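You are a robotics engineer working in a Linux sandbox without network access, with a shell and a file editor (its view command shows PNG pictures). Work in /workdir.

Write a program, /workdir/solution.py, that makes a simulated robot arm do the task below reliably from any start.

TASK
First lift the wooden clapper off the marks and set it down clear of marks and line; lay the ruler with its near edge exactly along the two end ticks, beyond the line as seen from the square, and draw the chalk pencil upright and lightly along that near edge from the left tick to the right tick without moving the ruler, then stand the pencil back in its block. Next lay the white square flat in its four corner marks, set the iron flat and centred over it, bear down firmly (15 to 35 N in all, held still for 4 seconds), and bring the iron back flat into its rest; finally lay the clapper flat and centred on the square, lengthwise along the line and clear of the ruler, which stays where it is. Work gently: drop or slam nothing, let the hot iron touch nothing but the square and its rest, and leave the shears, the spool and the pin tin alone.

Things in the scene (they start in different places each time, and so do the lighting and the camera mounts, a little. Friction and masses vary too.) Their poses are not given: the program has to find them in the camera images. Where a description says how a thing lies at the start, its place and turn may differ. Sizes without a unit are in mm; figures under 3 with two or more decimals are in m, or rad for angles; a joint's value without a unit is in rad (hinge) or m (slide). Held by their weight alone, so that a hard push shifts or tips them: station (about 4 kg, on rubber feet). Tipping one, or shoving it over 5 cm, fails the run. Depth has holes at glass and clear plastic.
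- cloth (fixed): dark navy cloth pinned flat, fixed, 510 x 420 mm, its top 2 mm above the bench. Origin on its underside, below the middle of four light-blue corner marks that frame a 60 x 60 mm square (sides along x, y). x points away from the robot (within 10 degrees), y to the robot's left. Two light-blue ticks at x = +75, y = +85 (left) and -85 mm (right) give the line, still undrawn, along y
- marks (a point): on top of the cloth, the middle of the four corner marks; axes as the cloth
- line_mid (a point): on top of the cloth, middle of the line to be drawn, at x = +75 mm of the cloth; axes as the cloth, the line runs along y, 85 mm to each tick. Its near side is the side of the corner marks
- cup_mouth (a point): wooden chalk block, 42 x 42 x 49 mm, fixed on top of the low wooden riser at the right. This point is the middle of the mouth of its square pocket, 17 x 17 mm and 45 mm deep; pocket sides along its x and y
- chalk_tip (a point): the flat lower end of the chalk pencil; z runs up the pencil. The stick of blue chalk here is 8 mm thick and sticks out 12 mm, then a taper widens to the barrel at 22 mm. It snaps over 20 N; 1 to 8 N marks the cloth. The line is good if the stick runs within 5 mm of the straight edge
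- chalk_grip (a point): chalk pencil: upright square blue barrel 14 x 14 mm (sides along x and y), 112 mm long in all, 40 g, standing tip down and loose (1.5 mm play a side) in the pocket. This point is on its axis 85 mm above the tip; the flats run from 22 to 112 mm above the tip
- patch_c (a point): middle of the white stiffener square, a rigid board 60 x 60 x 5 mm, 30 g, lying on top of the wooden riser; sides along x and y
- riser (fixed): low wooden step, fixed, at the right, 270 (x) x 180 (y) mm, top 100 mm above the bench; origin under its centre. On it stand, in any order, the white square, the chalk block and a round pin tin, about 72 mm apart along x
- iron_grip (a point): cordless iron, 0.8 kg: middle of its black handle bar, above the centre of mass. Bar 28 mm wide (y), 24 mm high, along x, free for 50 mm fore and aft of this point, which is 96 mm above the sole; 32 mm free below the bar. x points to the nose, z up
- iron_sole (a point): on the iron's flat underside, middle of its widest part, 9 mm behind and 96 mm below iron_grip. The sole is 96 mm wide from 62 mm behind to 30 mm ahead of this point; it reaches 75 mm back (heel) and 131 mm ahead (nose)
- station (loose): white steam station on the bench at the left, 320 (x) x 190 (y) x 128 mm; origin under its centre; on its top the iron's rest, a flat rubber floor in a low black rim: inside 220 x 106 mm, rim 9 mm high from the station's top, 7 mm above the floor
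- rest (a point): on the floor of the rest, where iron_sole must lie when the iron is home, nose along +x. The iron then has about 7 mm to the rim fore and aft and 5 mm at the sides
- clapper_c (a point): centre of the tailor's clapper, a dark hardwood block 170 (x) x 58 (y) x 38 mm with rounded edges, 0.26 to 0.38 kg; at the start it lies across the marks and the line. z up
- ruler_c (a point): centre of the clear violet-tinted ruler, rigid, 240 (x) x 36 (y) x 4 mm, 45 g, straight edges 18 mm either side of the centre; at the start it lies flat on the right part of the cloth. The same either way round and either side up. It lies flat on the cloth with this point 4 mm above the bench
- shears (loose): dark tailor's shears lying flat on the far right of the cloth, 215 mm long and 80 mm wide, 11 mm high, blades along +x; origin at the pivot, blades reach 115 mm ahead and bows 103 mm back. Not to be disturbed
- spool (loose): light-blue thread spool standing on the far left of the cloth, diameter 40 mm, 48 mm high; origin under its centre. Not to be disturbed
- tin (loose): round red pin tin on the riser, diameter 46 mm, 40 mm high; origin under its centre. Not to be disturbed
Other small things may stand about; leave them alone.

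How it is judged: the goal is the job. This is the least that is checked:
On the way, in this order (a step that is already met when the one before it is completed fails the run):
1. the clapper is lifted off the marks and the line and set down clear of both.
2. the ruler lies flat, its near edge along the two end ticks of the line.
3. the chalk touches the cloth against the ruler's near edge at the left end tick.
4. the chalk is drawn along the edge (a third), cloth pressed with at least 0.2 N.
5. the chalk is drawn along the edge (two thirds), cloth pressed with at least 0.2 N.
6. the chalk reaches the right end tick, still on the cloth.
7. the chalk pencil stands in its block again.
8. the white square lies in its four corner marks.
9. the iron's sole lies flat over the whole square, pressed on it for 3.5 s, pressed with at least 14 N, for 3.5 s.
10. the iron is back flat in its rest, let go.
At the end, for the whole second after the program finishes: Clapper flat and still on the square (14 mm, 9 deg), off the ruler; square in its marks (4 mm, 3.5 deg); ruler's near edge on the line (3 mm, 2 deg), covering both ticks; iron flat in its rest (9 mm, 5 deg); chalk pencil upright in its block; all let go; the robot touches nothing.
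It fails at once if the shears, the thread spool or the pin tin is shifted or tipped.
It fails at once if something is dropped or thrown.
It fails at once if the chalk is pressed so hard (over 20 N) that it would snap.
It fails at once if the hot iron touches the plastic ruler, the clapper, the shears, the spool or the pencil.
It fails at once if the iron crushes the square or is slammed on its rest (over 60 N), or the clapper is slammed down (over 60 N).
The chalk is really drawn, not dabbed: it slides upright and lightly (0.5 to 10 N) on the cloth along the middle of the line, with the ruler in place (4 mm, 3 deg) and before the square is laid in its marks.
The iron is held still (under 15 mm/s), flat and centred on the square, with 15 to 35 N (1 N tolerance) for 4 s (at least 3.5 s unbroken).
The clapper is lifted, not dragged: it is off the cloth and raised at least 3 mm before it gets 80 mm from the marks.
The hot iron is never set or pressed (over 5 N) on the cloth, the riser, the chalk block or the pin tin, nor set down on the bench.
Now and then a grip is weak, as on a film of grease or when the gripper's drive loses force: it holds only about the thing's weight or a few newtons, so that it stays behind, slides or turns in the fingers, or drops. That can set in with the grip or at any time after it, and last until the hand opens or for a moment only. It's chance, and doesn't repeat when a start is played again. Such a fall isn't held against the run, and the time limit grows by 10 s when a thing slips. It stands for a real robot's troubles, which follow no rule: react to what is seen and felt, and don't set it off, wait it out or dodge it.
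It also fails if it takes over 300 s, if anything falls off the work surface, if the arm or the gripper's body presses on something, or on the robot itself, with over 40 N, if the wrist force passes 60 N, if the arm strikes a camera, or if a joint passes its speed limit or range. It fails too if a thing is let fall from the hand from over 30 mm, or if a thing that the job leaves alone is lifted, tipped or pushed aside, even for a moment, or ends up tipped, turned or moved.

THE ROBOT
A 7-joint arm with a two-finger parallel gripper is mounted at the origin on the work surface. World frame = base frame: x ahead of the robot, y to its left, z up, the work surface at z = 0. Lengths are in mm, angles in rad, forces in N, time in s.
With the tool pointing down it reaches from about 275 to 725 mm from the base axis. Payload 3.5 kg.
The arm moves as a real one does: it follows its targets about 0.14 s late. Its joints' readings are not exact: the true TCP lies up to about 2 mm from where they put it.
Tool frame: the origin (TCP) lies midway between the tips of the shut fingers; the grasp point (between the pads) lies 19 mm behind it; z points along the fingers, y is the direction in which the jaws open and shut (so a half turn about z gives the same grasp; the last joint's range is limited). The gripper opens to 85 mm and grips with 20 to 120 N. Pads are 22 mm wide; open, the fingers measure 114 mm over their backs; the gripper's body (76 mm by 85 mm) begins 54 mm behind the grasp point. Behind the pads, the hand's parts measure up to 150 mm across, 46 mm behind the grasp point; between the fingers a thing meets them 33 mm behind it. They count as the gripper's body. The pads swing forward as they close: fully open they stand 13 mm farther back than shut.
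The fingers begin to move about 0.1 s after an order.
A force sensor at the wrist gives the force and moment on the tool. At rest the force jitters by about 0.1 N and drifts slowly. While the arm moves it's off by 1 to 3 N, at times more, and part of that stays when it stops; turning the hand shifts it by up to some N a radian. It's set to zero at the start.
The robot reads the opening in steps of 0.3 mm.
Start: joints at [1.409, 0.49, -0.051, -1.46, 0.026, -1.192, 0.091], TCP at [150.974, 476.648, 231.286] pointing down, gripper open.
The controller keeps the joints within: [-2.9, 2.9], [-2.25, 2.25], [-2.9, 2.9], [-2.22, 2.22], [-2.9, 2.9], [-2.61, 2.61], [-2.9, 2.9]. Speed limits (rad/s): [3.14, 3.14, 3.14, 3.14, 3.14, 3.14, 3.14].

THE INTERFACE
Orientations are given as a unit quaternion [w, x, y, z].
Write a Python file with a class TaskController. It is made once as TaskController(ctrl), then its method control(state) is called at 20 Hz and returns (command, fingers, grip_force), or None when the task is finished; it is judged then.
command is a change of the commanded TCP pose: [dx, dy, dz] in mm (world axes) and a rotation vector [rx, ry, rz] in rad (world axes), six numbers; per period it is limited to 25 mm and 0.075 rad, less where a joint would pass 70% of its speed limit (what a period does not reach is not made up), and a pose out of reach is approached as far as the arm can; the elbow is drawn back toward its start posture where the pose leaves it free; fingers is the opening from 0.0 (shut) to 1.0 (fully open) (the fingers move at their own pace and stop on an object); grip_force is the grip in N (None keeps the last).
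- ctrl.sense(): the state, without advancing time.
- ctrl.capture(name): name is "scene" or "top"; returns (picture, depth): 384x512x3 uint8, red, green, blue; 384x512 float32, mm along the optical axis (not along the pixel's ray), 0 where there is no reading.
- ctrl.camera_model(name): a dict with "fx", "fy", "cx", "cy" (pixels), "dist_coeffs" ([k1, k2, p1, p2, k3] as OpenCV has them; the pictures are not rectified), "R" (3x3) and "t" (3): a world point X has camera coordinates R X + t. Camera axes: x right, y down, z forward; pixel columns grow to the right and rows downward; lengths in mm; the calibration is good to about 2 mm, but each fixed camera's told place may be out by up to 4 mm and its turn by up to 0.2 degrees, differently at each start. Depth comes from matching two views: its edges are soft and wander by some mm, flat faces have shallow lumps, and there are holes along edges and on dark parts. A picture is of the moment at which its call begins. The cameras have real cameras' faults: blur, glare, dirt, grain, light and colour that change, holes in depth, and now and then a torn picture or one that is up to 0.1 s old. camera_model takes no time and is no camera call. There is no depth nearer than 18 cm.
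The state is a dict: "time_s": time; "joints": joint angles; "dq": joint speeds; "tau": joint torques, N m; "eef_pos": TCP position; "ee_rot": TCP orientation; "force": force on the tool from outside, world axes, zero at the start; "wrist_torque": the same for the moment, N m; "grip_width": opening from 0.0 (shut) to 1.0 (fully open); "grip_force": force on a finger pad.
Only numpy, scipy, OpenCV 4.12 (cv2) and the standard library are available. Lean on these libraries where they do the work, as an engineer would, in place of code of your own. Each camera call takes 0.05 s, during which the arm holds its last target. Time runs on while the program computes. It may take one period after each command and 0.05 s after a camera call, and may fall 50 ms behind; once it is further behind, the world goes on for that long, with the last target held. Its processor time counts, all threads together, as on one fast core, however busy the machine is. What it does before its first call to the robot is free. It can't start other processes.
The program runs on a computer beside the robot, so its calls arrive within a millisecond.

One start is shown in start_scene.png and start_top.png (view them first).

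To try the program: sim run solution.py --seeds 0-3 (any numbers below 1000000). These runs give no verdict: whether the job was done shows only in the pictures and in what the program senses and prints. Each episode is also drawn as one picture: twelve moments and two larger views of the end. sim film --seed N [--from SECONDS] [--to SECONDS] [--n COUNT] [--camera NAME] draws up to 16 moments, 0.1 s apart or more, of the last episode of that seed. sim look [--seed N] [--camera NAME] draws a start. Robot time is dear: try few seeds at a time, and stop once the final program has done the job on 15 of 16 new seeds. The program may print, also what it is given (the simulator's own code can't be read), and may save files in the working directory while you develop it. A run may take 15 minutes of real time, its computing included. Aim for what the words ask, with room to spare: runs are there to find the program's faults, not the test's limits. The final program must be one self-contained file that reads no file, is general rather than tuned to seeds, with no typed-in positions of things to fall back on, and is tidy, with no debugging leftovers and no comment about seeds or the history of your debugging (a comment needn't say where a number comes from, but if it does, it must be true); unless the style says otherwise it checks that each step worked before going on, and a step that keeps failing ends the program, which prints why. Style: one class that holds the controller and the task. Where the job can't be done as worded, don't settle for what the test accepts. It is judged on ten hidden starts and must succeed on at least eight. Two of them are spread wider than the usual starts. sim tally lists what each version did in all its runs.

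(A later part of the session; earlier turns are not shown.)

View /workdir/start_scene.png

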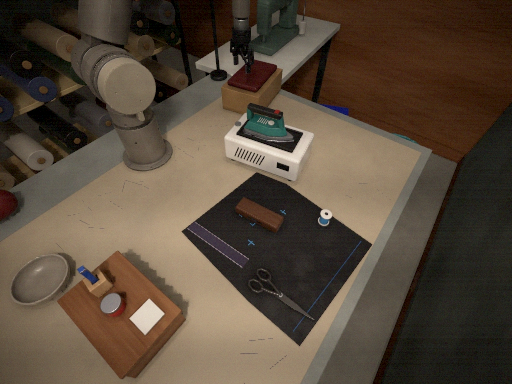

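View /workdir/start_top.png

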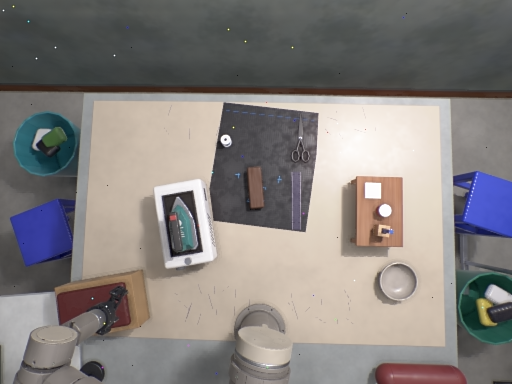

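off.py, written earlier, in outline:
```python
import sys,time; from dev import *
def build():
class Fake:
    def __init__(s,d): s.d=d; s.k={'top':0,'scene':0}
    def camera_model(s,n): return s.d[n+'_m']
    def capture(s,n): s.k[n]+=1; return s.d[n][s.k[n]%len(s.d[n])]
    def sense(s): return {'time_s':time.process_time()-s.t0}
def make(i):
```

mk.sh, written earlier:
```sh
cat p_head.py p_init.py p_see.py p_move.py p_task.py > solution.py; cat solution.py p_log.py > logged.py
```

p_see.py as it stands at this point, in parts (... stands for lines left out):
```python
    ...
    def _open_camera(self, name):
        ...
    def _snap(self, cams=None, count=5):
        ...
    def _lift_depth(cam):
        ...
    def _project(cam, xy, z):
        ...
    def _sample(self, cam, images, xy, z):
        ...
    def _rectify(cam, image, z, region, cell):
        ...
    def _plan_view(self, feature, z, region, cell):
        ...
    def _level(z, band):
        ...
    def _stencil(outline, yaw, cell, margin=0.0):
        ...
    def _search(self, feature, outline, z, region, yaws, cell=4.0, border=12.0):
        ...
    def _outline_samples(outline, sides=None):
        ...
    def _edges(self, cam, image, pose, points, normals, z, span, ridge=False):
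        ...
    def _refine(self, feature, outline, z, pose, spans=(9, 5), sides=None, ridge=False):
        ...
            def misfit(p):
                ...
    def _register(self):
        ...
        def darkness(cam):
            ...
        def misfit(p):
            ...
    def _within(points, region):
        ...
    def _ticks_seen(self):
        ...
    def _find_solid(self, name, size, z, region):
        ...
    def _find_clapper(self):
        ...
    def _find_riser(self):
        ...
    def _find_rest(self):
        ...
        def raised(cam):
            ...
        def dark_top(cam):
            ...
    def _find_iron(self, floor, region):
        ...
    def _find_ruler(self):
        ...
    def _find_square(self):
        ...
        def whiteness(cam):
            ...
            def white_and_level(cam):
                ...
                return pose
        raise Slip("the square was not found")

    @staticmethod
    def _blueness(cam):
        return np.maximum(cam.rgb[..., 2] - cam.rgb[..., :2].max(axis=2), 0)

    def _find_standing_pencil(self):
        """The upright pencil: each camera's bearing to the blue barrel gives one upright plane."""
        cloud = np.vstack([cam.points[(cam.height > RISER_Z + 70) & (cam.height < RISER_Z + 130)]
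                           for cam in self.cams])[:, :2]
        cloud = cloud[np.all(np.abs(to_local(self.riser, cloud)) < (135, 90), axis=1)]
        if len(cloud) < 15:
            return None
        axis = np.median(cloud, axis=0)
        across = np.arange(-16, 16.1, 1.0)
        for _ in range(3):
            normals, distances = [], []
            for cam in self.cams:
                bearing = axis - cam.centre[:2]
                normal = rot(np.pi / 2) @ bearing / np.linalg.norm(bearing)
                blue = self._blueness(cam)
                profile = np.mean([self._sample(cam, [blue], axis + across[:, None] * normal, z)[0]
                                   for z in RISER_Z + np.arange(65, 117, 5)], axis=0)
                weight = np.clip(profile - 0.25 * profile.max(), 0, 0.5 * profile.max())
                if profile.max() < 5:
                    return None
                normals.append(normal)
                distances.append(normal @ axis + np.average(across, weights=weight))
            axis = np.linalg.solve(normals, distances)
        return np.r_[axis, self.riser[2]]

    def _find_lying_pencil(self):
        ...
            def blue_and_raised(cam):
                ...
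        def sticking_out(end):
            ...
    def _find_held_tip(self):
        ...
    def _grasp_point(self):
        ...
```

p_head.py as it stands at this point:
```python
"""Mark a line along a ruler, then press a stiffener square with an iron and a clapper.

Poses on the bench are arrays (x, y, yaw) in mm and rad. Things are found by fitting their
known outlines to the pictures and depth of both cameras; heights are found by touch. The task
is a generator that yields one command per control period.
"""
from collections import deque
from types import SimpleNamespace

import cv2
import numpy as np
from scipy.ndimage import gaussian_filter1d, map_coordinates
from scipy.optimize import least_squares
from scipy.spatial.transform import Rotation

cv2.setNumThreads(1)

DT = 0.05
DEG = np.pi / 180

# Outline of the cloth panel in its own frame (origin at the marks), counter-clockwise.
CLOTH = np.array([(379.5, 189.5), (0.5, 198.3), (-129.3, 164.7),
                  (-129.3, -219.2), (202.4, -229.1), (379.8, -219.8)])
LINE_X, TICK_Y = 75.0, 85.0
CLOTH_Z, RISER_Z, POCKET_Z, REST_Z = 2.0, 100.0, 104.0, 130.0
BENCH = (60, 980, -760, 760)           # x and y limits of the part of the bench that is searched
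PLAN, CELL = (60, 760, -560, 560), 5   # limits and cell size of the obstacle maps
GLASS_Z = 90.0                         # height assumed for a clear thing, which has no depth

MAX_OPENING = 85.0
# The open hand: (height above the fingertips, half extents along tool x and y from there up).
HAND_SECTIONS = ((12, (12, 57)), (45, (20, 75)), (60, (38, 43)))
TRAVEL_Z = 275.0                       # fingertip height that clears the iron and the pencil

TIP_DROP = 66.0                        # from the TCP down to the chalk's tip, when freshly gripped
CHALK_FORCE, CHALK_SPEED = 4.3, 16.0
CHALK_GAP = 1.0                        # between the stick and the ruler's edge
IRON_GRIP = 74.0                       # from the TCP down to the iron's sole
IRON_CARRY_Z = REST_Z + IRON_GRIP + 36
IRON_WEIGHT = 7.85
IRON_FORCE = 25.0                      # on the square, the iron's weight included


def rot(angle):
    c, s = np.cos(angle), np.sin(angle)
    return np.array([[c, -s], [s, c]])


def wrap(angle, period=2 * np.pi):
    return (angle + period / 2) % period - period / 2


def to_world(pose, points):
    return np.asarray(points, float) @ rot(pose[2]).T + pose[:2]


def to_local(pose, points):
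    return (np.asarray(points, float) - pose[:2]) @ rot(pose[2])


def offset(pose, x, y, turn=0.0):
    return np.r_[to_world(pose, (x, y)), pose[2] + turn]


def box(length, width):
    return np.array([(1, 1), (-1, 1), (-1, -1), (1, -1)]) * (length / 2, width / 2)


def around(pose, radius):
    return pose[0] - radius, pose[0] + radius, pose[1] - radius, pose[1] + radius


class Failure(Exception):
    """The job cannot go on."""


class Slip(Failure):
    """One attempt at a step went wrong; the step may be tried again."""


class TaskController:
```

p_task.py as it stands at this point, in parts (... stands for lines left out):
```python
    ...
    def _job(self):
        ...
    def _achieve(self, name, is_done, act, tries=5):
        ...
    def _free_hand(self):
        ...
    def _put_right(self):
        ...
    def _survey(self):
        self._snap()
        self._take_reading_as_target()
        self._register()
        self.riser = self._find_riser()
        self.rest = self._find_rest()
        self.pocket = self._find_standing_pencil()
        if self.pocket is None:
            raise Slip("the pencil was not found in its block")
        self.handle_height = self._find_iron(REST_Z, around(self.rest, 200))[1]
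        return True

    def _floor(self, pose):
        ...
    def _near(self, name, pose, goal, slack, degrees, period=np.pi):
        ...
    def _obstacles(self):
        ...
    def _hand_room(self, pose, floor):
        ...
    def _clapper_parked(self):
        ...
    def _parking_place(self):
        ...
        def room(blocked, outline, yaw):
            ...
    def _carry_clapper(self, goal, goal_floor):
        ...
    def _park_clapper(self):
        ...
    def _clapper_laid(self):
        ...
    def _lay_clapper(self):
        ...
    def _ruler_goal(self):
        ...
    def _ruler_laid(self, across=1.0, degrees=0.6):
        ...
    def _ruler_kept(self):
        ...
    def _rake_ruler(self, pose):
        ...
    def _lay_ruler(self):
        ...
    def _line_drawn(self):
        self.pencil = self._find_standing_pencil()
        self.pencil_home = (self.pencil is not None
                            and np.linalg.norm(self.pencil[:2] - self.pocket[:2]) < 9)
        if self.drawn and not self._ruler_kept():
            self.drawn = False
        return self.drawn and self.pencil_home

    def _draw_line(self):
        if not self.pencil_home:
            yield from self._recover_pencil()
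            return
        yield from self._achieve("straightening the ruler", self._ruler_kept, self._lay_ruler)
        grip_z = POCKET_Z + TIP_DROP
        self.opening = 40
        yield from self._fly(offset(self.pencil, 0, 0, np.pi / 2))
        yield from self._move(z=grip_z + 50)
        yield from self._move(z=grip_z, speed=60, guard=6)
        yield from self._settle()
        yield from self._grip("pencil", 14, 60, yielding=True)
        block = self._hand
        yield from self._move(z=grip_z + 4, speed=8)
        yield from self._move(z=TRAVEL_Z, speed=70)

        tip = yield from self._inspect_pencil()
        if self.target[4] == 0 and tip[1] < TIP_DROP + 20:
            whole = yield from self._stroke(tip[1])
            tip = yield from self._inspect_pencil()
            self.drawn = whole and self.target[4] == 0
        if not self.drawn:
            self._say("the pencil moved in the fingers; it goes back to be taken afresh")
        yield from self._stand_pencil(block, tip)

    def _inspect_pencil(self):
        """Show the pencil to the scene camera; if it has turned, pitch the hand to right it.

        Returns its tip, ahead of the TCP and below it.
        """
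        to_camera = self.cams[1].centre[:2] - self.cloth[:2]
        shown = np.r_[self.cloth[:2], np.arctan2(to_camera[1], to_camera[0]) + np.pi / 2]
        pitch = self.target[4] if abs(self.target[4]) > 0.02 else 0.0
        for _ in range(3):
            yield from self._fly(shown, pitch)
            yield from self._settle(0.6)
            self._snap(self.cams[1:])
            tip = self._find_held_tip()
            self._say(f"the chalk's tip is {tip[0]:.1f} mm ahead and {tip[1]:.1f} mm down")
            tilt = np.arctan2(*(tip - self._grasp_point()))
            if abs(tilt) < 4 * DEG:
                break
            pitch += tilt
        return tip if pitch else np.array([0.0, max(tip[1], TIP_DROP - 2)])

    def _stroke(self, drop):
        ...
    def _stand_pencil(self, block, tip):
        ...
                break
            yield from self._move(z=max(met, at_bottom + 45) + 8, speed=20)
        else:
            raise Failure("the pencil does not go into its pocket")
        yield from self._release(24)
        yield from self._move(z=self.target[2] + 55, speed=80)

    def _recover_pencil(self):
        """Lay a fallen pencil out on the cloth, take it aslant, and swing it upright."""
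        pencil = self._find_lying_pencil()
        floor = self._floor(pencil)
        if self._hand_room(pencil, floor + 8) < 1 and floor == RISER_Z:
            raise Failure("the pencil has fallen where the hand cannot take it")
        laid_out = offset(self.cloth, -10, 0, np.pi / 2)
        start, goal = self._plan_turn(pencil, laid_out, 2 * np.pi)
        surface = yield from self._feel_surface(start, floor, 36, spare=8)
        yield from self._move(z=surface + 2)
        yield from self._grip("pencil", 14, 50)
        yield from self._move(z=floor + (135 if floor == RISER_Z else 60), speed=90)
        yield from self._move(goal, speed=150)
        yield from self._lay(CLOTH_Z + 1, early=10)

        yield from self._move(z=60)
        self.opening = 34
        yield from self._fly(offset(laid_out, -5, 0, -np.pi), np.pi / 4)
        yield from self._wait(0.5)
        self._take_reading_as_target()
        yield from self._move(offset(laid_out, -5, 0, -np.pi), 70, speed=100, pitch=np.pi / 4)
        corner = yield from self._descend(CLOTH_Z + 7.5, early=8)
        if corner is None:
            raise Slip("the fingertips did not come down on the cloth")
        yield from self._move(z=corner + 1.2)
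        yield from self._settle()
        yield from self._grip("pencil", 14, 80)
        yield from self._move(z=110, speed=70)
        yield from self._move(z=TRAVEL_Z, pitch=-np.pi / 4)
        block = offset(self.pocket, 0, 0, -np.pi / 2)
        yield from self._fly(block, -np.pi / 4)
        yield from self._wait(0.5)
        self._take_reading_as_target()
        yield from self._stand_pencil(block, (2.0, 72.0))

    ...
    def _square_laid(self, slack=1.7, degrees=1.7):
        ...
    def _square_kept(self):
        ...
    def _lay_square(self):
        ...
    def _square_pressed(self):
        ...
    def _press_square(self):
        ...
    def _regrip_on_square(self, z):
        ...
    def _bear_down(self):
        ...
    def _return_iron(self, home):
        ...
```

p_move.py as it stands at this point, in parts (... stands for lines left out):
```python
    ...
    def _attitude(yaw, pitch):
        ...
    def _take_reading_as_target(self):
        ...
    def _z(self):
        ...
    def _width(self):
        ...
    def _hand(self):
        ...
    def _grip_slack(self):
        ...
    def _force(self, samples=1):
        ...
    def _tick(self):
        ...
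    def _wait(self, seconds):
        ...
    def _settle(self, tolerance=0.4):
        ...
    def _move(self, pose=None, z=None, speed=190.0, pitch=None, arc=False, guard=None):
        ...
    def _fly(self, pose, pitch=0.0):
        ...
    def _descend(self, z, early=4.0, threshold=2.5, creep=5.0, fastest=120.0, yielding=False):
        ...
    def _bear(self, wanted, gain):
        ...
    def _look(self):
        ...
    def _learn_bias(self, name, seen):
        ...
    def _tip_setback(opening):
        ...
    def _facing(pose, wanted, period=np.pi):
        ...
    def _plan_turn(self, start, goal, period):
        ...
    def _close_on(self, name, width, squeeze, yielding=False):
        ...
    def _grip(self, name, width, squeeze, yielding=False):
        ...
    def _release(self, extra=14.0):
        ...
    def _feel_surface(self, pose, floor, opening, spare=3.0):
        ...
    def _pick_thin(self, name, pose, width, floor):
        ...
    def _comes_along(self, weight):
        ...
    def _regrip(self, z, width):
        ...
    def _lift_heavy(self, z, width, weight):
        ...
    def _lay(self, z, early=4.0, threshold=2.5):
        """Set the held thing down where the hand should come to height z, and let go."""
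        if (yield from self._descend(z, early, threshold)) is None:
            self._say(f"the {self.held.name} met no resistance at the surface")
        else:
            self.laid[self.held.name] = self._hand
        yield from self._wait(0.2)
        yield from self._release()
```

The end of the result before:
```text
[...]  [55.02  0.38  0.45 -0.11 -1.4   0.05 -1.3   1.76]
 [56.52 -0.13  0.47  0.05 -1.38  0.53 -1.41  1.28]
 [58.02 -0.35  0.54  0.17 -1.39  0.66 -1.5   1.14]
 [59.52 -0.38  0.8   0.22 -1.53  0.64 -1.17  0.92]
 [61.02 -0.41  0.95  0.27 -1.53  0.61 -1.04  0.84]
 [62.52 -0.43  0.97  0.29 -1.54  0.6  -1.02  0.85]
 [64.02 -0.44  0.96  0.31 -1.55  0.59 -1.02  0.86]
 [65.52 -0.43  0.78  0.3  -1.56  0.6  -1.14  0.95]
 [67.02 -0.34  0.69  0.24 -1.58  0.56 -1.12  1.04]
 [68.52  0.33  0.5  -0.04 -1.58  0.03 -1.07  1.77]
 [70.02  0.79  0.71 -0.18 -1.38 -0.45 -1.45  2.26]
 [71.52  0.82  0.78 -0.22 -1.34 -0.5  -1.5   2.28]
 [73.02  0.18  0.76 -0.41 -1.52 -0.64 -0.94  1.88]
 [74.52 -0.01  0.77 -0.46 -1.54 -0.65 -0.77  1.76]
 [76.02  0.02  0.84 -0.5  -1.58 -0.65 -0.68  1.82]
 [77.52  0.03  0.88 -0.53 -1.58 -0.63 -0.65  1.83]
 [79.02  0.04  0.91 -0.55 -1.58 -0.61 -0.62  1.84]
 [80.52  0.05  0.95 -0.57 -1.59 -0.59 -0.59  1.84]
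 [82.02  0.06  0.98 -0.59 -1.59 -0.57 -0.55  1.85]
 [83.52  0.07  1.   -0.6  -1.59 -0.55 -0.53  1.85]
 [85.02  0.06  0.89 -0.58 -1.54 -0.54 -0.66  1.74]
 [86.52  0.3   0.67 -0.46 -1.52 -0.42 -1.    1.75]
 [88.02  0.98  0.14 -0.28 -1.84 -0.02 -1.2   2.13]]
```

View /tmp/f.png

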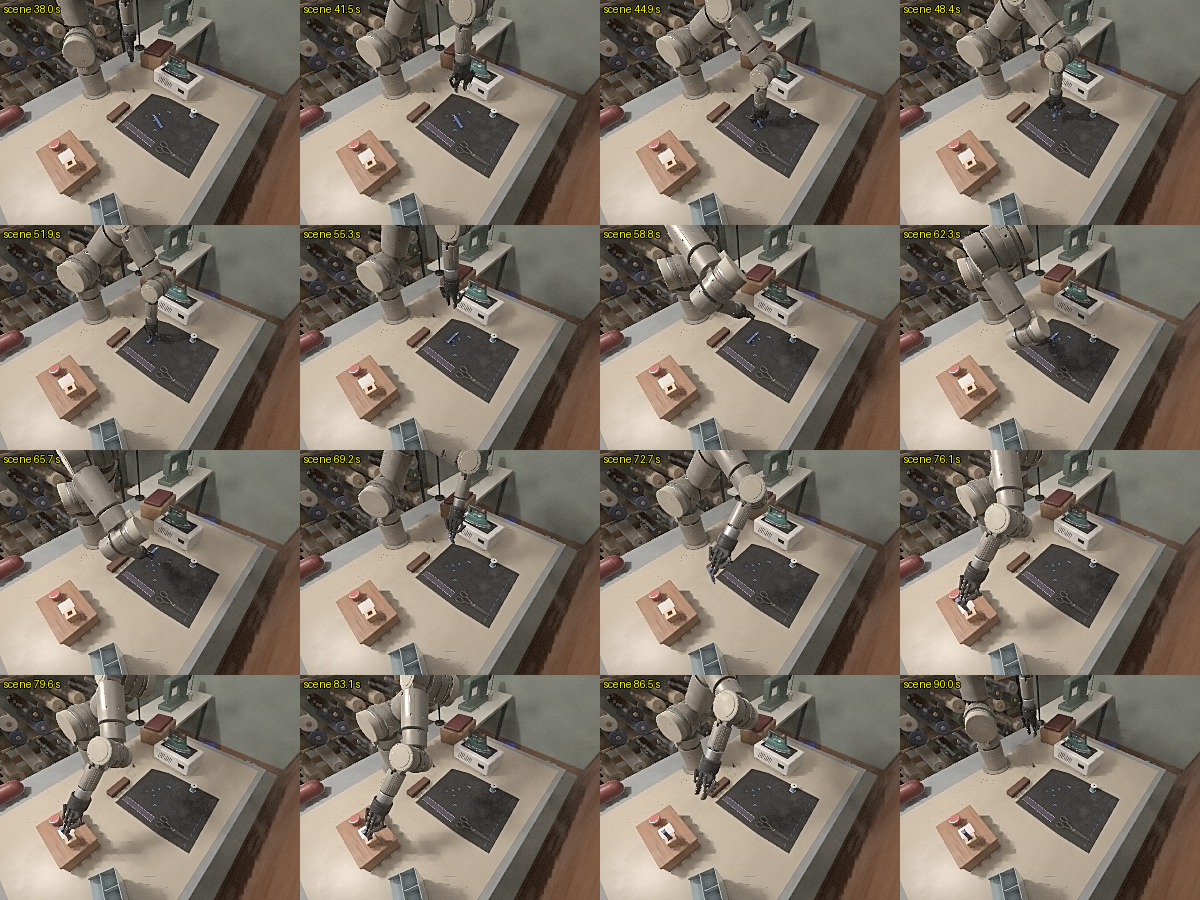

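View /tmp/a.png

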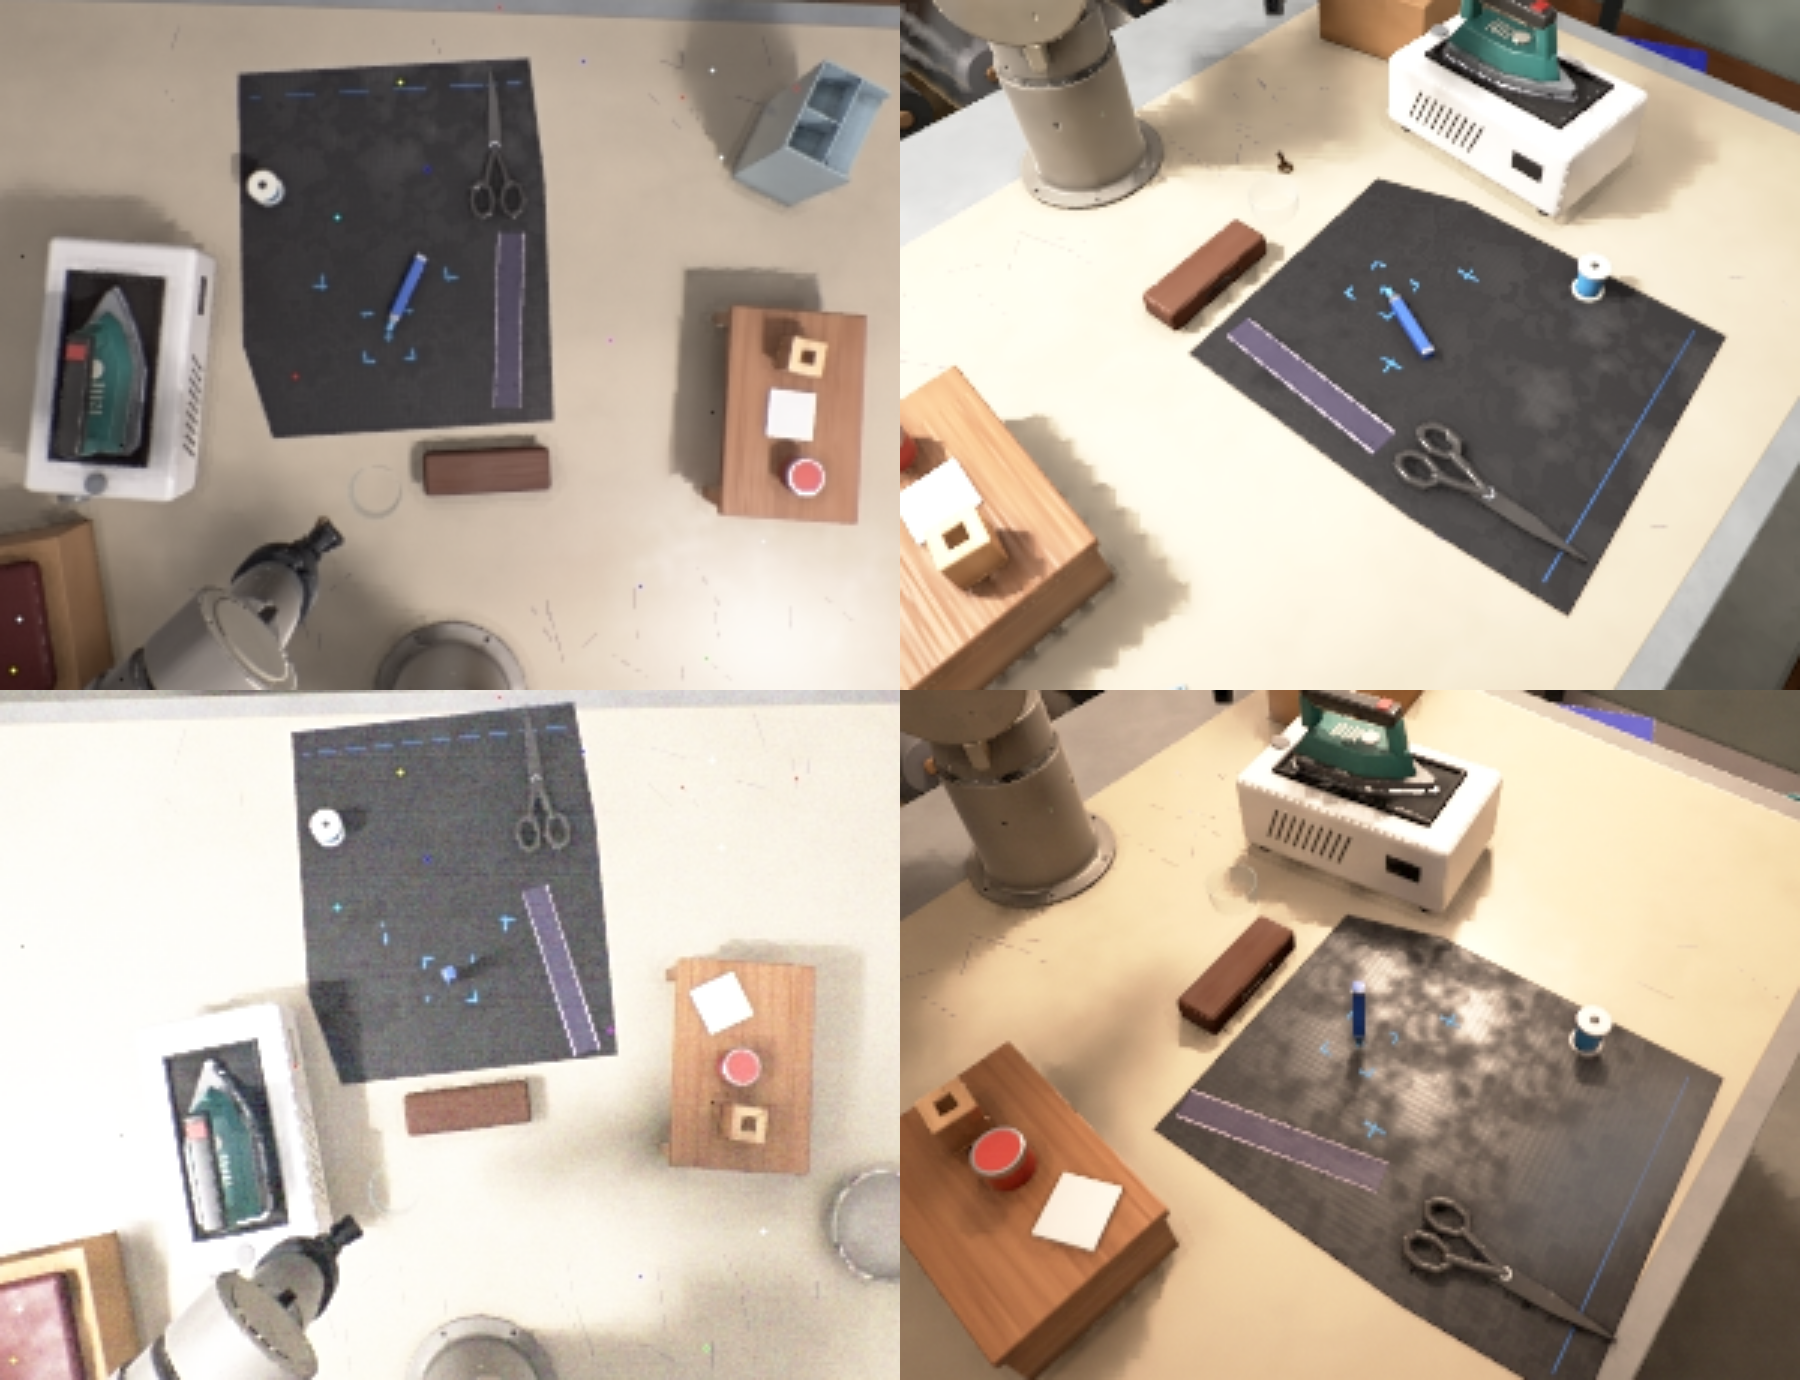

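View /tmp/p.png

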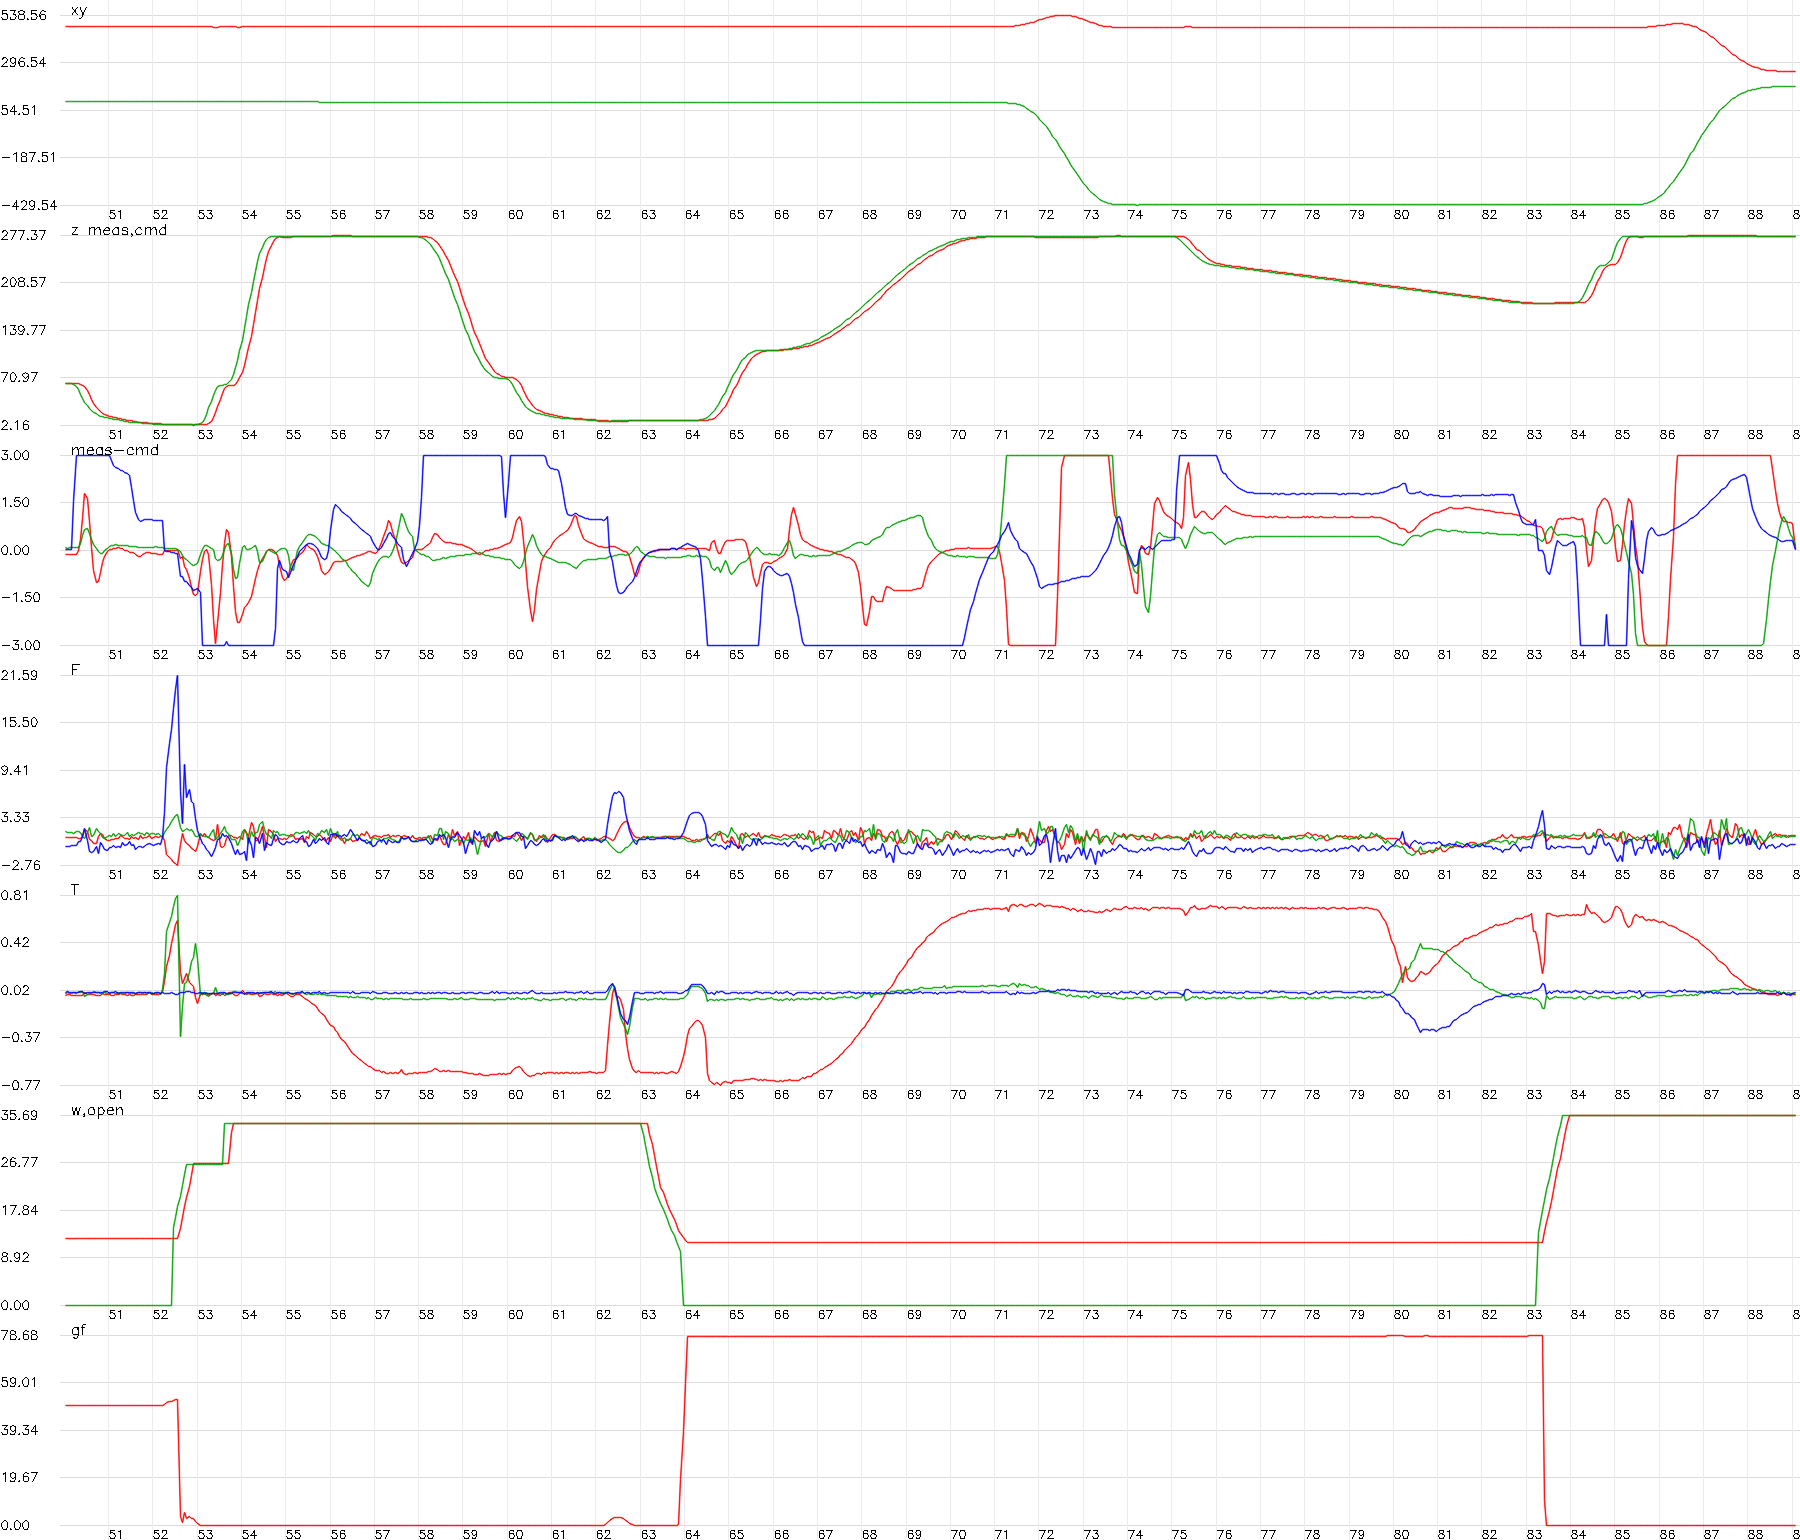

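```bash
cd /workdir; python3 - <<'E'
s=open('p_see.py').read()
a=s.index('    def _find_standing_pencil'); b=s.index("        across = np.arange(-16")
s=s[:a]+'''    def _find_standing_pencil(self, floor, region):
        """An upright pencil, or None: each camera's bearing to the blue barrel gives a plane."""
        cloud = np.vstack([
            cam.points[(np.abs(cam.height - floor - 95) < 30) & (self._blueness(cam) > 4)
                       & self._within(cam.points, region)] for cam in self.cams])[:, :2]
        crowd = cKDTree(cloud).query_ball_point(cloud, 14, return_length=True)
        if crowd.max(initial=0) < 15:
            return None
        axis = cloud[crowd.argmax()]
'''+s[b:]
s=s.replace("for z in RISER_Z + np.arange(65, 117, 5)]","for z in floor + np.arange(60, 113, 5)]").replace("return np.r_[axis, self.riser[2]]","""heights = self.cams[0].height[np.linalg.norm(self.cams[0].points[..., :2] - axis, axis=2) < 30]
        slim = np.mean(heights > floor + 70) < 0.4
        return np.r_[axis, self.riser[2]] if slim else None""")
open('p_see.py','w').write(s)
s=open('p_head.py').read().replace("from scipy.spatial.transform","from scipy.spatial import cKDTree\nfrom scipy.spatial.transform"); open('p_head.py','w').write(s)
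s=open('p_task.py').read()
s=s.replace("self.pocket = self._find_standing_pencil()","self.pocket = self._find_standing_pencil(POCKET_Z, around(self.riser, 150))")
s=s.replace("self.pencil = self._find_standing_pencil()","self.pencil = self._find_standing_pencil(POCKET_Z, around(self.riser, 170))")
s=s.replace('''        grip_z = POCKET_Z + TIP_DROP
        self.opening = 40
        yield from self._fly(offset(self.pencil, 0, 0, np.pi / 2))
        yield from self._move(z=grip_z + 50)
        yield from self._move(z=grip_z, speed=60, guard=6)
        yield from self._settle()
        yield from self._grip("pencil", 14, 60, yielding=True)
        block = self._hand
        yield from self._move(z=grip_z + 4, speed=8)
        yield from self._move(z=TRAVEL_Z, speed=70)

''','''        block = yield from self._take_pencil(self.pencil, POCKET_Z)
''')
s=s.replace('''    def _inspect_pencil''','''    def _take_pencil(self, pencil, floor):
        """Lift the upright pencil by its barrel; returns where the hand took it."""
        grip_z = floor + TIP_DROP
        self.opening = 40
        yield from self._fly(offset(pencil, 0, 0, np.pi / 2))
        yield from self._move(z=grip_z + 50)
        yield from self._move(z=grip_z, speed=60, guard=6)
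        yield from self._settle()
        yield from self._grip("pencil", 14, 60, yielding=True)
        taken = self._hand
        yield from self._move(z=grip_z + 4, speed=8)
        yield from self._move(z=TRAVEL_Z, speed=70)
        return taken

    def _inspect_pencil''')
s=s.replace('''    def _recover_pencil(self):
        """Lay a fallen''','''    def _recover_pencil(self):
        """Put a fallen pencil back in its block, whether it has landed on its tip or its side."""
        standing = self.pencil
        if standing is None:
            standing = self._find_standing_pencil(0, PLAN)
        if standing is None:
            yield from self._raise_pencil()
        else:
            yield from self._take_pencil(standing, self._floor(standing))
            tip = yield from self._inspect_pencil()
            yield from self._stand_pencil(offset(self.pocket, 0, 0, np.pi / 2), tip)

    def _raise_pencil(self):
        """Lay a fallen''')
s=s.replace('''        yield from self._move(z=60)
        self.opening = 34
        yield from self._fly(offset(laid_out, -5, 0, -np.pi), np.pi / 4)
        yield from self._wait(0.5)
        self._take_reading_as_target()
        yield from self._move(offset(laid_out, -5, 0, -np.pi), 70, speed=100, pitch=np.pi / 4)
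''','''        yield from self._move(z=60)
        self.opening = 34
        yield from self._move(offset(laid_out, -5, 0, -np.pi), pitch=np.pi / 4)
''').replace('''        block = offset(self.pocket, 0, 0, -np.pi / 2)
        yield from self._fly(block, -np.pi / 4)
        yield from self._wait(0.5)
        self._take_reading_as_target()
        yield from self._stand_pencil(block, (2.0, 72.0))''','''        yield from self._stand_pencil(offset(self.pocket, 0, 0, -np.pi / 2), (2.0, 73.0))''')
open('p_task.py','w').write(s)
s=open('p_move.py').read()
s=s.replace('''        else:
            self.laid[self.held.name] = self._hand
        yield from self._wait(0.2)
''','''        else:
            for _ in range(5):
                yield from self._bear(threshold, 0.015)
            self.laid[self.held.name] = np.r_[self.state["eef_pos"][:2] + self.bias, self.target[3]]
        self.target[2] = max(self.target[2], self._z)
''')
open('p_move.py','w').write(s)
E
sh mk.sh; python3 - <<'E' 2>&1 | tr '\n' ';'
from off import *
c=replay(24722,3); print(c._find_standing_pencil(0,PLAN), c.cloth, c._find_standing_pencil(104,around(c.riser,170)))
c=replay(19010,3); print(c._find_standing_pencil(0,PLAN))
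for i in range(20):
    c=make(i); c.riser=c._find_riser(); print(i,c._find_standing_pencil(104,around(c.riser,150)).round(1),c._find_standing_pencil(0,PLAN))
E
echo; sim run logged.py --seeds 9-16 > /tmp/o; grep -v "snap\|drawn, pic" /tmp/o
```

```text
[ 5.63926512e+02  2.62288075e+01 -9.14392204e-02] [5.64014806e+02 2.83100229e+01 8.19819996e-02] None;None;0 [ 4.464e+02 -4.740e+02 -1.000e-01] None;1 [ 480.6 -355.3    0. ] None;2 [ 4.368e+02 -3.537e+02 -1.000e-01] None;3 [ 489.5 -436.6   -0. ] None;4 [ 566.6 -391.    -0. ] None;5 [ 4.367e+02 -3.559e+02 -1.000e-01] None;6 [ 5.361e+02 -4.051e+02  1.000e-01] None;7 [ 350.7 -291.4   -0. ] None;8 [ 4.755e+02 -4.288e+02 -1.000e-01] None;9 [ 3.630e+02 -3.344e+02 -1.000e-01] None;10 [ 529.7 -406.    -0. ] None;11 [ 505.8 -467.8    0. ] None;12 [ 403.5 -444.6    0. ] None;13 [ 4.981e+02 -3.670e+02  1.000e-01] None;14 [ 4.993e+02 -4.696e+02 -1.000e-01] None;15 [ 4.552e+02 -4.241e+02  1.000e-01] None;16 [ 495.1 -278.7    0. ] None;17 [ 495.6 -470.3    0. ] None;18 [ 382.8 -365.5    0. ] None;19 [ 321.  -359.3   -0. ] None;
seed 9: ran (238.82 s, 3.22 s of it while the program computed)
  peaks (forces smoothed over 0.04 s; joint_speed as a share of its limit): {'wrist_N': 19.03, 'joint_speed': 0.43}
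  printed:
    [  1.8 s] clearing the marks
    [ 20.3 s] laying the ruler
    [ 41.8 s] the ruler is off by 0.5, -0.5 mm and 0.1 deg
    [ 41.8 s] drawing the line
    [ 41.8 s] the ruler is off by 0.5, -0.5 mm and 0.1 deg
    [ 53.4 s] the chalk's tip is -1.5 mm ahead and 66.7 mm down
    [ 90.5 s] drew 122 mm with -0.5 to 10.6 N
    [ 95.2 s] the chalk's tip is -2.2 mm ahead and 62.4 mm down
    [ 95.2 s] the pencil moved in the fingers; it goes back to be taken afresh
    [112.2 s] drawing the line
    [112.2 s] the ruler is off by 0.5, -1.2 mm and -0.3 deg
    [123.0 s] the chalk's tip is -1.8 mm ahead and 66.2 mm down
    [148.5 s] drew 173 mm with -0.3 to 8.8 N
    [153.1 s] the chalk's tip is -1.8 mm ahead and 63.6 mm down
    [170.0 s] the ruler is off by 0.2, -1.6 mm and -0.6 deg
    [170.0 s] laying the square
    [189.8 s] the square is off by -0.2, -0.2 mm and -0.6 deg
    [189.8 s] the ruler is off by 0.5, -1.7 mm and -0.6 deg
    [189.8 s] the square is off by -0.2, -0.2 mm and -0.6 deg
    [189.8 s] the iron is off by -1.4, 0.9 mm and 0.2 deg
    [189.8 s] pressing
    [208.0 s] pressed for 4.2 s with 19.3 to 26.5 N
    [220.8 s] the iron is off by -1.5, 0.9 mm and 0.3 deg
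    [220.8 s] laying the clapper
    [220.8 s] the ruler is off by 0.8, -1.7 mm and -0.6 deg
    [220.8 s] the square is off by -0.2, -0.2 mm and -0.6 deg
    [237.2 s] the clapper is off by 0.5, 0.2 mm and -0.7 deg
    [237.2 s] the ruler is off by 0.5, -1.7 mm and -0.6 deg
    [237.2 s] done
    LOG 24722 bias [ 0.18 -0.08] [('cla', 0.1), ('-', 0.7), ('rul', 0.7), ('pen', -0.4), ('pen', 2.1), ('pen', 0.2), ('pen', 2.2), ('-', 0.9), ('squ', 0.6), ('iro', 0.6), ('iro', 0.9), ('cla', 0.8)]
seed 10: stopped at 300.01 s: out of time (300.01 s, 2.77 s of it while the program computed)
  peaks (forces smoothed over 0.04 s; joint_speed as a share of its limit): {'wrist_N': 19.51, 'joint_speed': 0.42}
  printed:
    [  1.8 s] clearing the marks
    [ 20.5 s] laying the ruler
    [ 42.4 s] the ruler is off by -0.7, -0.1 mm and -0.0 deg
    [ 42.4 s] drawing the line
    [ 42.4 s] the ruler is off by -0.7, -0.1 mm and -0.0 deg
    [ 54.2 s] the chalk's tip is 0.9 mm ahead and 67.6 mm down
    [ 91.1 s] drew 152 mm with -0.9 to 11.0 N
    [ 94.8 s] the chalk's tip is 0.6 mm ahead and 67.8 mm down
    [ 94.8 s] the pencil moved in the fingers; it goes back to be taken afresh
    [113.2 s] drawing the line
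    [113.2 s] the ruler is off by -0.9, -1.0 mm and -0.4 deg
    [124.8 s] the chalk's tip is 0.7 mm ahead and 68.8 mm down
    [162.2 s] drew 153 mm with -0.5 to 11.2 N
    [165.9 s] the chalk's tip is 0.0 mm ahead and 69.1 mm down
    [165.9 s] the pencil moved in the fingers; it goes back to be taken afresh
    [184.8 s] drawing the line
    [184.8 s] the ruler is off by -0.7, -1.8 mm and -0.6 deg
    [196.4 s] the chalk's tip is 0.7 mm ahead and 67.3 mm down
    [217.7 s] drew 173 mm with 1.8 to 7.7 N
    [221.3 s] the chalk's tip is -0.1 mm ahead and 67.5 mm down
    [239.7 s] the ruler is off by -0.5, -1.8 mm and -0.6 deg
    [239.7 s] laying the square
    [260.6 s] the square is off by 0.8, -1.8 mm and -0.2 deg
    [260.6 s] laying the square
    [275.6 s] the square is off by -0.1, 0.4 mm and 0.3 deg
    [275.6 s] the ruler is off by -0.7, -1.8 mm and -0.6 deg
    [275.6 s] the square is off by -0.1, 0.4 mm and 0.3 deg
    [275.6 s] the iron is off by -0.3, 0.4 mm and 1.2 deg
    [275.6 s] pressing
    [295.0 s] pressed for 4.2 s with 19.9 to 26.3 N
seed 11: ran (217.99 s, 3.14 s of it while the program computed)
  peaks (forces smoothed over 0.04 s; joint_speed as a share of its limit): {'wrist_N': 23.26, 'joint_speed': 0.61}
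  printed:
    [  1.8 s] clearing the marks
    [ 20.4 s] laying the ruler
    [ 42.2 s] the ruler is off by 0.7, 2.1 mm and 0.0 deg
    [ 42.2 s] laying the ruler
    [ 57.4 s] the ruler is off by 0.5, -0.2 mm and 0.0 deg
    [ 57.4 s] drawing the line
    [ 57.4 s] the ruler is off by 0.5, -0.2 mm and 0.0 deg
    [ 70.0 s] the chalk's tip is -0.1 mm ahead and 67.4 mm down
    [104.5 s] drew 173 mm with -0.5 to 9.6 N
    [107.9 s] the chalk's tip is -0.4 mm ahead and 67.3 mm down
    [127.6 s] the ruler is off by 0.4, -0.6 mm and -0.2 deg
    [127.6 s] laying the square
       WEAK square 142.9833
       weak ends 143.0833
    [147.8 s] the square is off by 0.2, -2.7 mm and -0.0 deg
    [147.8 s] laying the square
    [155.8 s] the grip on the square is slack
    [164.7 s] the square is off by -0.4, 0.2 mm and -0.0 deg
    [164.7 s] the ruler is off by 0.4, -0.6 mm and -0.2 deg
    [164.7 s] the square is off by -0.4, 0.2 mm and -0.0 deg
    [164.7 s] the iron is off by -1.0, -2.5 mm and -0.1 deg
    [164.7 s] pressing
    [184.8 s] pressed for 4.2 s with 19.4 to 30.6 N
    [199.4 s] the iron is off by -1.4, -2.9 mm and -0.5 deg
    [199.4 s] laying the clapper
    [199.4 s] the ruler is off by 0.4, -0.6 mm and -0.2 deg
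    [199.4 s] the square is off by -0.5, 0.2 mm and -0.1 deg
    [216.4 s] the clapper is off by 1.9, 0.4 mm and -0.4 deg
    [216.4 s] the ruler is off by 0.4, -0.6 mm and -0.2 deg
    [216.4 s] done
    LOG 30467 bias [-2.7  -2.06] [('cla', 0.2), ('-', 0.4), ('rul', 0.6), ('-', 0.6), ('rul', 0.4), ('pen', -1.9), ('pen', -1.2), ('-', 0.9), ('squ', 0.2), ('-', 0.4), ('squ', 0.8), ('iro', -0.8), ('iro', 0.1), ('cla', 0.7)]
seed 12: ran (180.91 s, 2.86 s of it while the program computed)
  peaks (forces smoothed over 0.04 s; joint_speed as a share of its limit): {'wrist_N': 36.35, 'joint_speed': 0.66}
  printed:
    [  1.8 s] clearing the marks
    [ 15.6 s] clearing the marks: the hand ran into something
    [ 21.4 s] laying the ruler
    [ 41.8 s] the ruler is off by 1.2, 0.7 mm and -0.1 deg
    [ 41.8 s] drawing the line
    [ 41.8 s] the ruler is off by 1.2, 0.7 mm and -0.1 deg
    [ 48.9 s] the grip on the pencil is slack
    [ 56.5 s] the chalk's tip is -0.7 mm ahead and 60.8 mm down
    [ 81.0 s] drew 173 mm with -0.0 to 10.7 N
    [ 85.2 s] the chalk's tip is -0.7 mm ahead and 64.9 mm down
    [103.7 s] the ruler is off by 1.4, 0.5 mm and -0.2 deg
    [103.7 s] laying the square
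    [126.7 s] the square is off by 0.3, 1.4 mm and 0.3 deg
    [126.7 s] the ruler is off by 1.2, 0.5 mm and -0.2 deg
    [126.7 s] the square is off by 0.3, 1.4 mm and 0.3 deg
    [126.7 s] the iron is off by -1.5, -3.2 mm and -1.9 deg
    [126.7 s] pressing
    [132.7 s] the grip on the iron is slack
    [149.6 s] pressed for 4.2 s with 19.3 to 30.0 N
    [162.9 s] the iron is off by -0.6, -4.0 mm and -1.9 deg
    [162.9 s] laying the clapper
    [162.9 s] the ruler is off by 1.5, 0.5 mm and -0.2 deg
    [162.9 s] the square is off by 0.3, 1.4 mm and 0.3 deg
    [179.3 s] the clapper is off by 0.7, -0.9 mm and -0.8 deg
    [179.3 s] the ruler is off by 1.4, 0.5 mm and -0.2 deg
    [179.3 s] done
    LOG 939 bias [-0.99 -1.55] [('cla', 9.8), ('-', 0.6), ('rul', 0.9), ('pen', 2.1), ('pen', 1.2), ('-', 1.4), ('squ', -0.1), ('iro', -0.8), ('iro', 0.1), ('cla', 0.9)]
seed 13: ran (185.38 s, 3.08 s of it while the program computed)
  peaks (forces smoothed over 0.04 s; joint_speed as a share of its limit): {'wrist_N': 28.12, 'joint_speed': 0.68}
  printed:
    [  1.8 s] clearing the marks
    [ 20.1 s] laying the ruler
    [ 40.3 s] the ruler is off by 2.2, 2.0 mm and -0.1 deg
    [ 40.3 s] laying the ruler
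    [ 54.9 s] the ruler is off by 0.5, -0.3 mm and -0.1 deg
    [ 54.9 s] drawing the line
    [ 54.9 s] the ruler is off by 0.5, -0.3 mm and -0.1 deg
    [ 66.7 s] the chalk's tip is -1.6 mm ahead and 64.8 mm down
    [ 93.5 s] drew 173 mm with -0.6 to 8.8 N
    [ 96.9 s] the chalk's tip is -1.4 mm ahead and 62.8 mm down
    [113.8 s] the ruler is off by -0.3, -0.9 mm and -0.4 deg
    [113.8 s] laying the square
    [133.4 s] the square is off by 1.2, -0.3 mm and -0.4 deg
    [133.4 s] the ruler is off by -0.5, -0.9 mm and -0.5 deg
    [133.4 s] the square is off by 1.2, -0.3 mm and -0.4 deg
    [133.4 s] the iron is off by 0.9, -2.0 mm and -1.1 deg
    [133.4 s] pressing
    [152.8 s] pressed for 4.2 s with 19.7 to 29.1 N
    [166.6 s] the iron is off by 2.0, -1.3 mm and -1.4 deg
    [166.6 s] laying the clapper
    [166.6 s] the ruler is off by -0.1, -0.9 mm and -0.5 deg
    [166.6 s] the square is off by 1.3, -0.3 mm and -0.4 deg
    [183.8 s] the clapper is off by -4.3, -2.0 mm and 2.2 deg
    [183.8 s] the ruler is off by 0.1, -0.9 mm and -0.5 deg
    [183.8 s] done
    LOG 20919 bias [-2.46  0.04] [('cla', 0.1), ('-', 0.4), ('rul', 0.7), ('-', 0.7), ('rul', 0.4), ('pen', 0.9), ('pen', 2.2), ('-', 0.6), ('squ', 0.5), ('iro', -0.4), ('iro', 0.3), ('cla', 0.8)]
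seed 14: ran (17.07 s, 0.78 s of it while the program computed)
  peaks (forces smoothed over 0.04 s; joint_speed as a share of its limit): {'wrist_N': 50.14, 'joint_speed': 0.29}
  printed:
    [  1.8 s] clearing the marks
       WEAK clapper 10.475
       weak ends 10.525
    [ 14.6 s] clearing the marks: the hand ran into something
    [ 15.8 s] giving up: the hand ran into something
    LOG 7038 bias [0. 0.] []
seed 15: ran (184.02 s, 2.92 s of it while the program computed)
  peaks (forces smoothed over 0.04 s; joint_speed as a share of its limit): {'wrist_N': 21.9, 'joint_speed': 0.62}
  printed:
    [  1.8 s] clearing the marks
    [ 19.4 s] laying the ruler
    [ 39.8 s] the ruler is off by -0.8, -0.2 mm and -0.1 deg
    [ 39.8 s] drawing the line
    [ 39.8 s] the ruler is off by -0.8, -0.2 mm and -0.1 deg
    [ 51.8 s] the chalk's tip is -1.7 mm ahead and 66.9 mm down
    [ 75.1 s] drew 173 mm with -0.4 to 9.1 N
    [ 78.4 s] the chalk's tip is -1.8 mm ahead and 62.5 mm down
    [ 96.0 s] the ruler is off by -0.8, -0.5 mm and -0.4 deg
    [ 96.0 s] laying the square
    [116.8 s] the square is off by 1.2, -3.1 mm and -0.0 deg
    [116.8 s] laying the square
    [131.2 s] the square is off by -0.4, 0.1 mm and -0.0 deg
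    [131.2 s] the ruler is off by -0.8, -0.5 mm and -0.4 deg
    [131.2 s] the square is off by -0.4, 0.1 mm and -0.0 deg
    [131.2 s] the iron is off by 2.8, 0.7 mm and -0.0 deg
    [131.2 s] pressing
    [151.1 s] pressed for 4.2 s with 19.5 to 29.4 N
    [165.4 s] the iron is off by 2.6, 1.1 mm and 0.1 deg
    [165.4 s] laying the clapper
    [165.4 s] the ruler is off by -0.7, -0.5 mm and -0.4 deg
    [165.4 s] the square is off by -0.4, 0.1 mm and -0.0 deg
    [182.4 s] the clapper is off by -3.1, 1.4 mm and -0.6 deg
    [182.4 s] the ruler is off by -1.0, -0.5 mm and -0.4 deg
    [182.4 s] done
    LOG 20230 bias [-0.62 -2.92] [('cla', 0.0), ('-', 0.4), ('rul', 0.8), ('pen', -1.0), ('pen', 2.1), ('-', 1.1), ('squ', 0.0), ('-', 0.5), ('squ', 0.6), ('iro', -0.4), ('iro', 0.4), ('cla', 0.8)]
seed 16: ran (168.64 s, 2.89 s of it while the program computed)
  peaks (forces smoothed over 0.04 s; joint_speed as a share of its limit): {'wrist_N': 21.12, 'joint_speed': 0.63}
  printed:
    [  1.8 s] clearing the marks
    [  9.1 s] the grip on the clapper is slack
    [ 22.2 s] laying the ruler
    [ 42.9 s] the ruler is off by -0.8, 0.3 mm and 0.3 deg
    [ 42.9 s] drawing the line
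    [ 42.9 s] the ruler is off by -0.8, 0.3 mm and 0.3 deg
    [ 53.9 s] the chalk's tip is -0.1 mm ahead and 69.3 mm down
    [ 75.7 s] drew 173 mm with 1.8 to 7.2 N
    [ 80.0 s] the chalk's tip is 0.1 mm ahead and 67.8 mm down
    [ 97.6 s] the ruler is off by -0.7, 0.3 mm and 0.3 deg
    [ 97.6 s] laying the square
    [118.1 s] the square is off by 0.4, -1.2 mm and -0.2 deg
    [118.1 s] the ruler is off by -0.7, 0.3 mm and 0.3 deg
    [118.1 s] the square is off by 0.4, -1.2 mm and -0.2 deg
    [118.1 s] the iron is off by 0.2, -1.2 mm and 0.9 deg
    [118.1 s] pressing
    [137.3 s] pressed for 4.2 s with 19.7 to 28.2 N
    [150.9 s] the iron is off by -0.2, -1.0 mm and -0.1 deg
    [150.9 s] laying the clapper
    [150.9 s] the ruler is off by -0.6, 0.3 mm and 0.3 deg
    [150.9 s] the square is off by 0.4, -1.2 mm and -0.2 deg
    [167.0 s] the clapper is off by -4.6, -0.6 mm and 2.0 deg
    [167.0 s] the ruler is off by -0.8, 0.3 mm and 0.3 deg
    [167.0 s] done
    LOG 37095 bias [-0.7  -1.97] [('cla', -0.2), ('-', 0.6), ('rul', 0.9), ('pen', -3.2), ('pen', -1.7), ('-', 1.5), ('squ', -0.0), ('iro', 0.1), ('iro', 0.6), ('cla', 0.9)]
8 run
```

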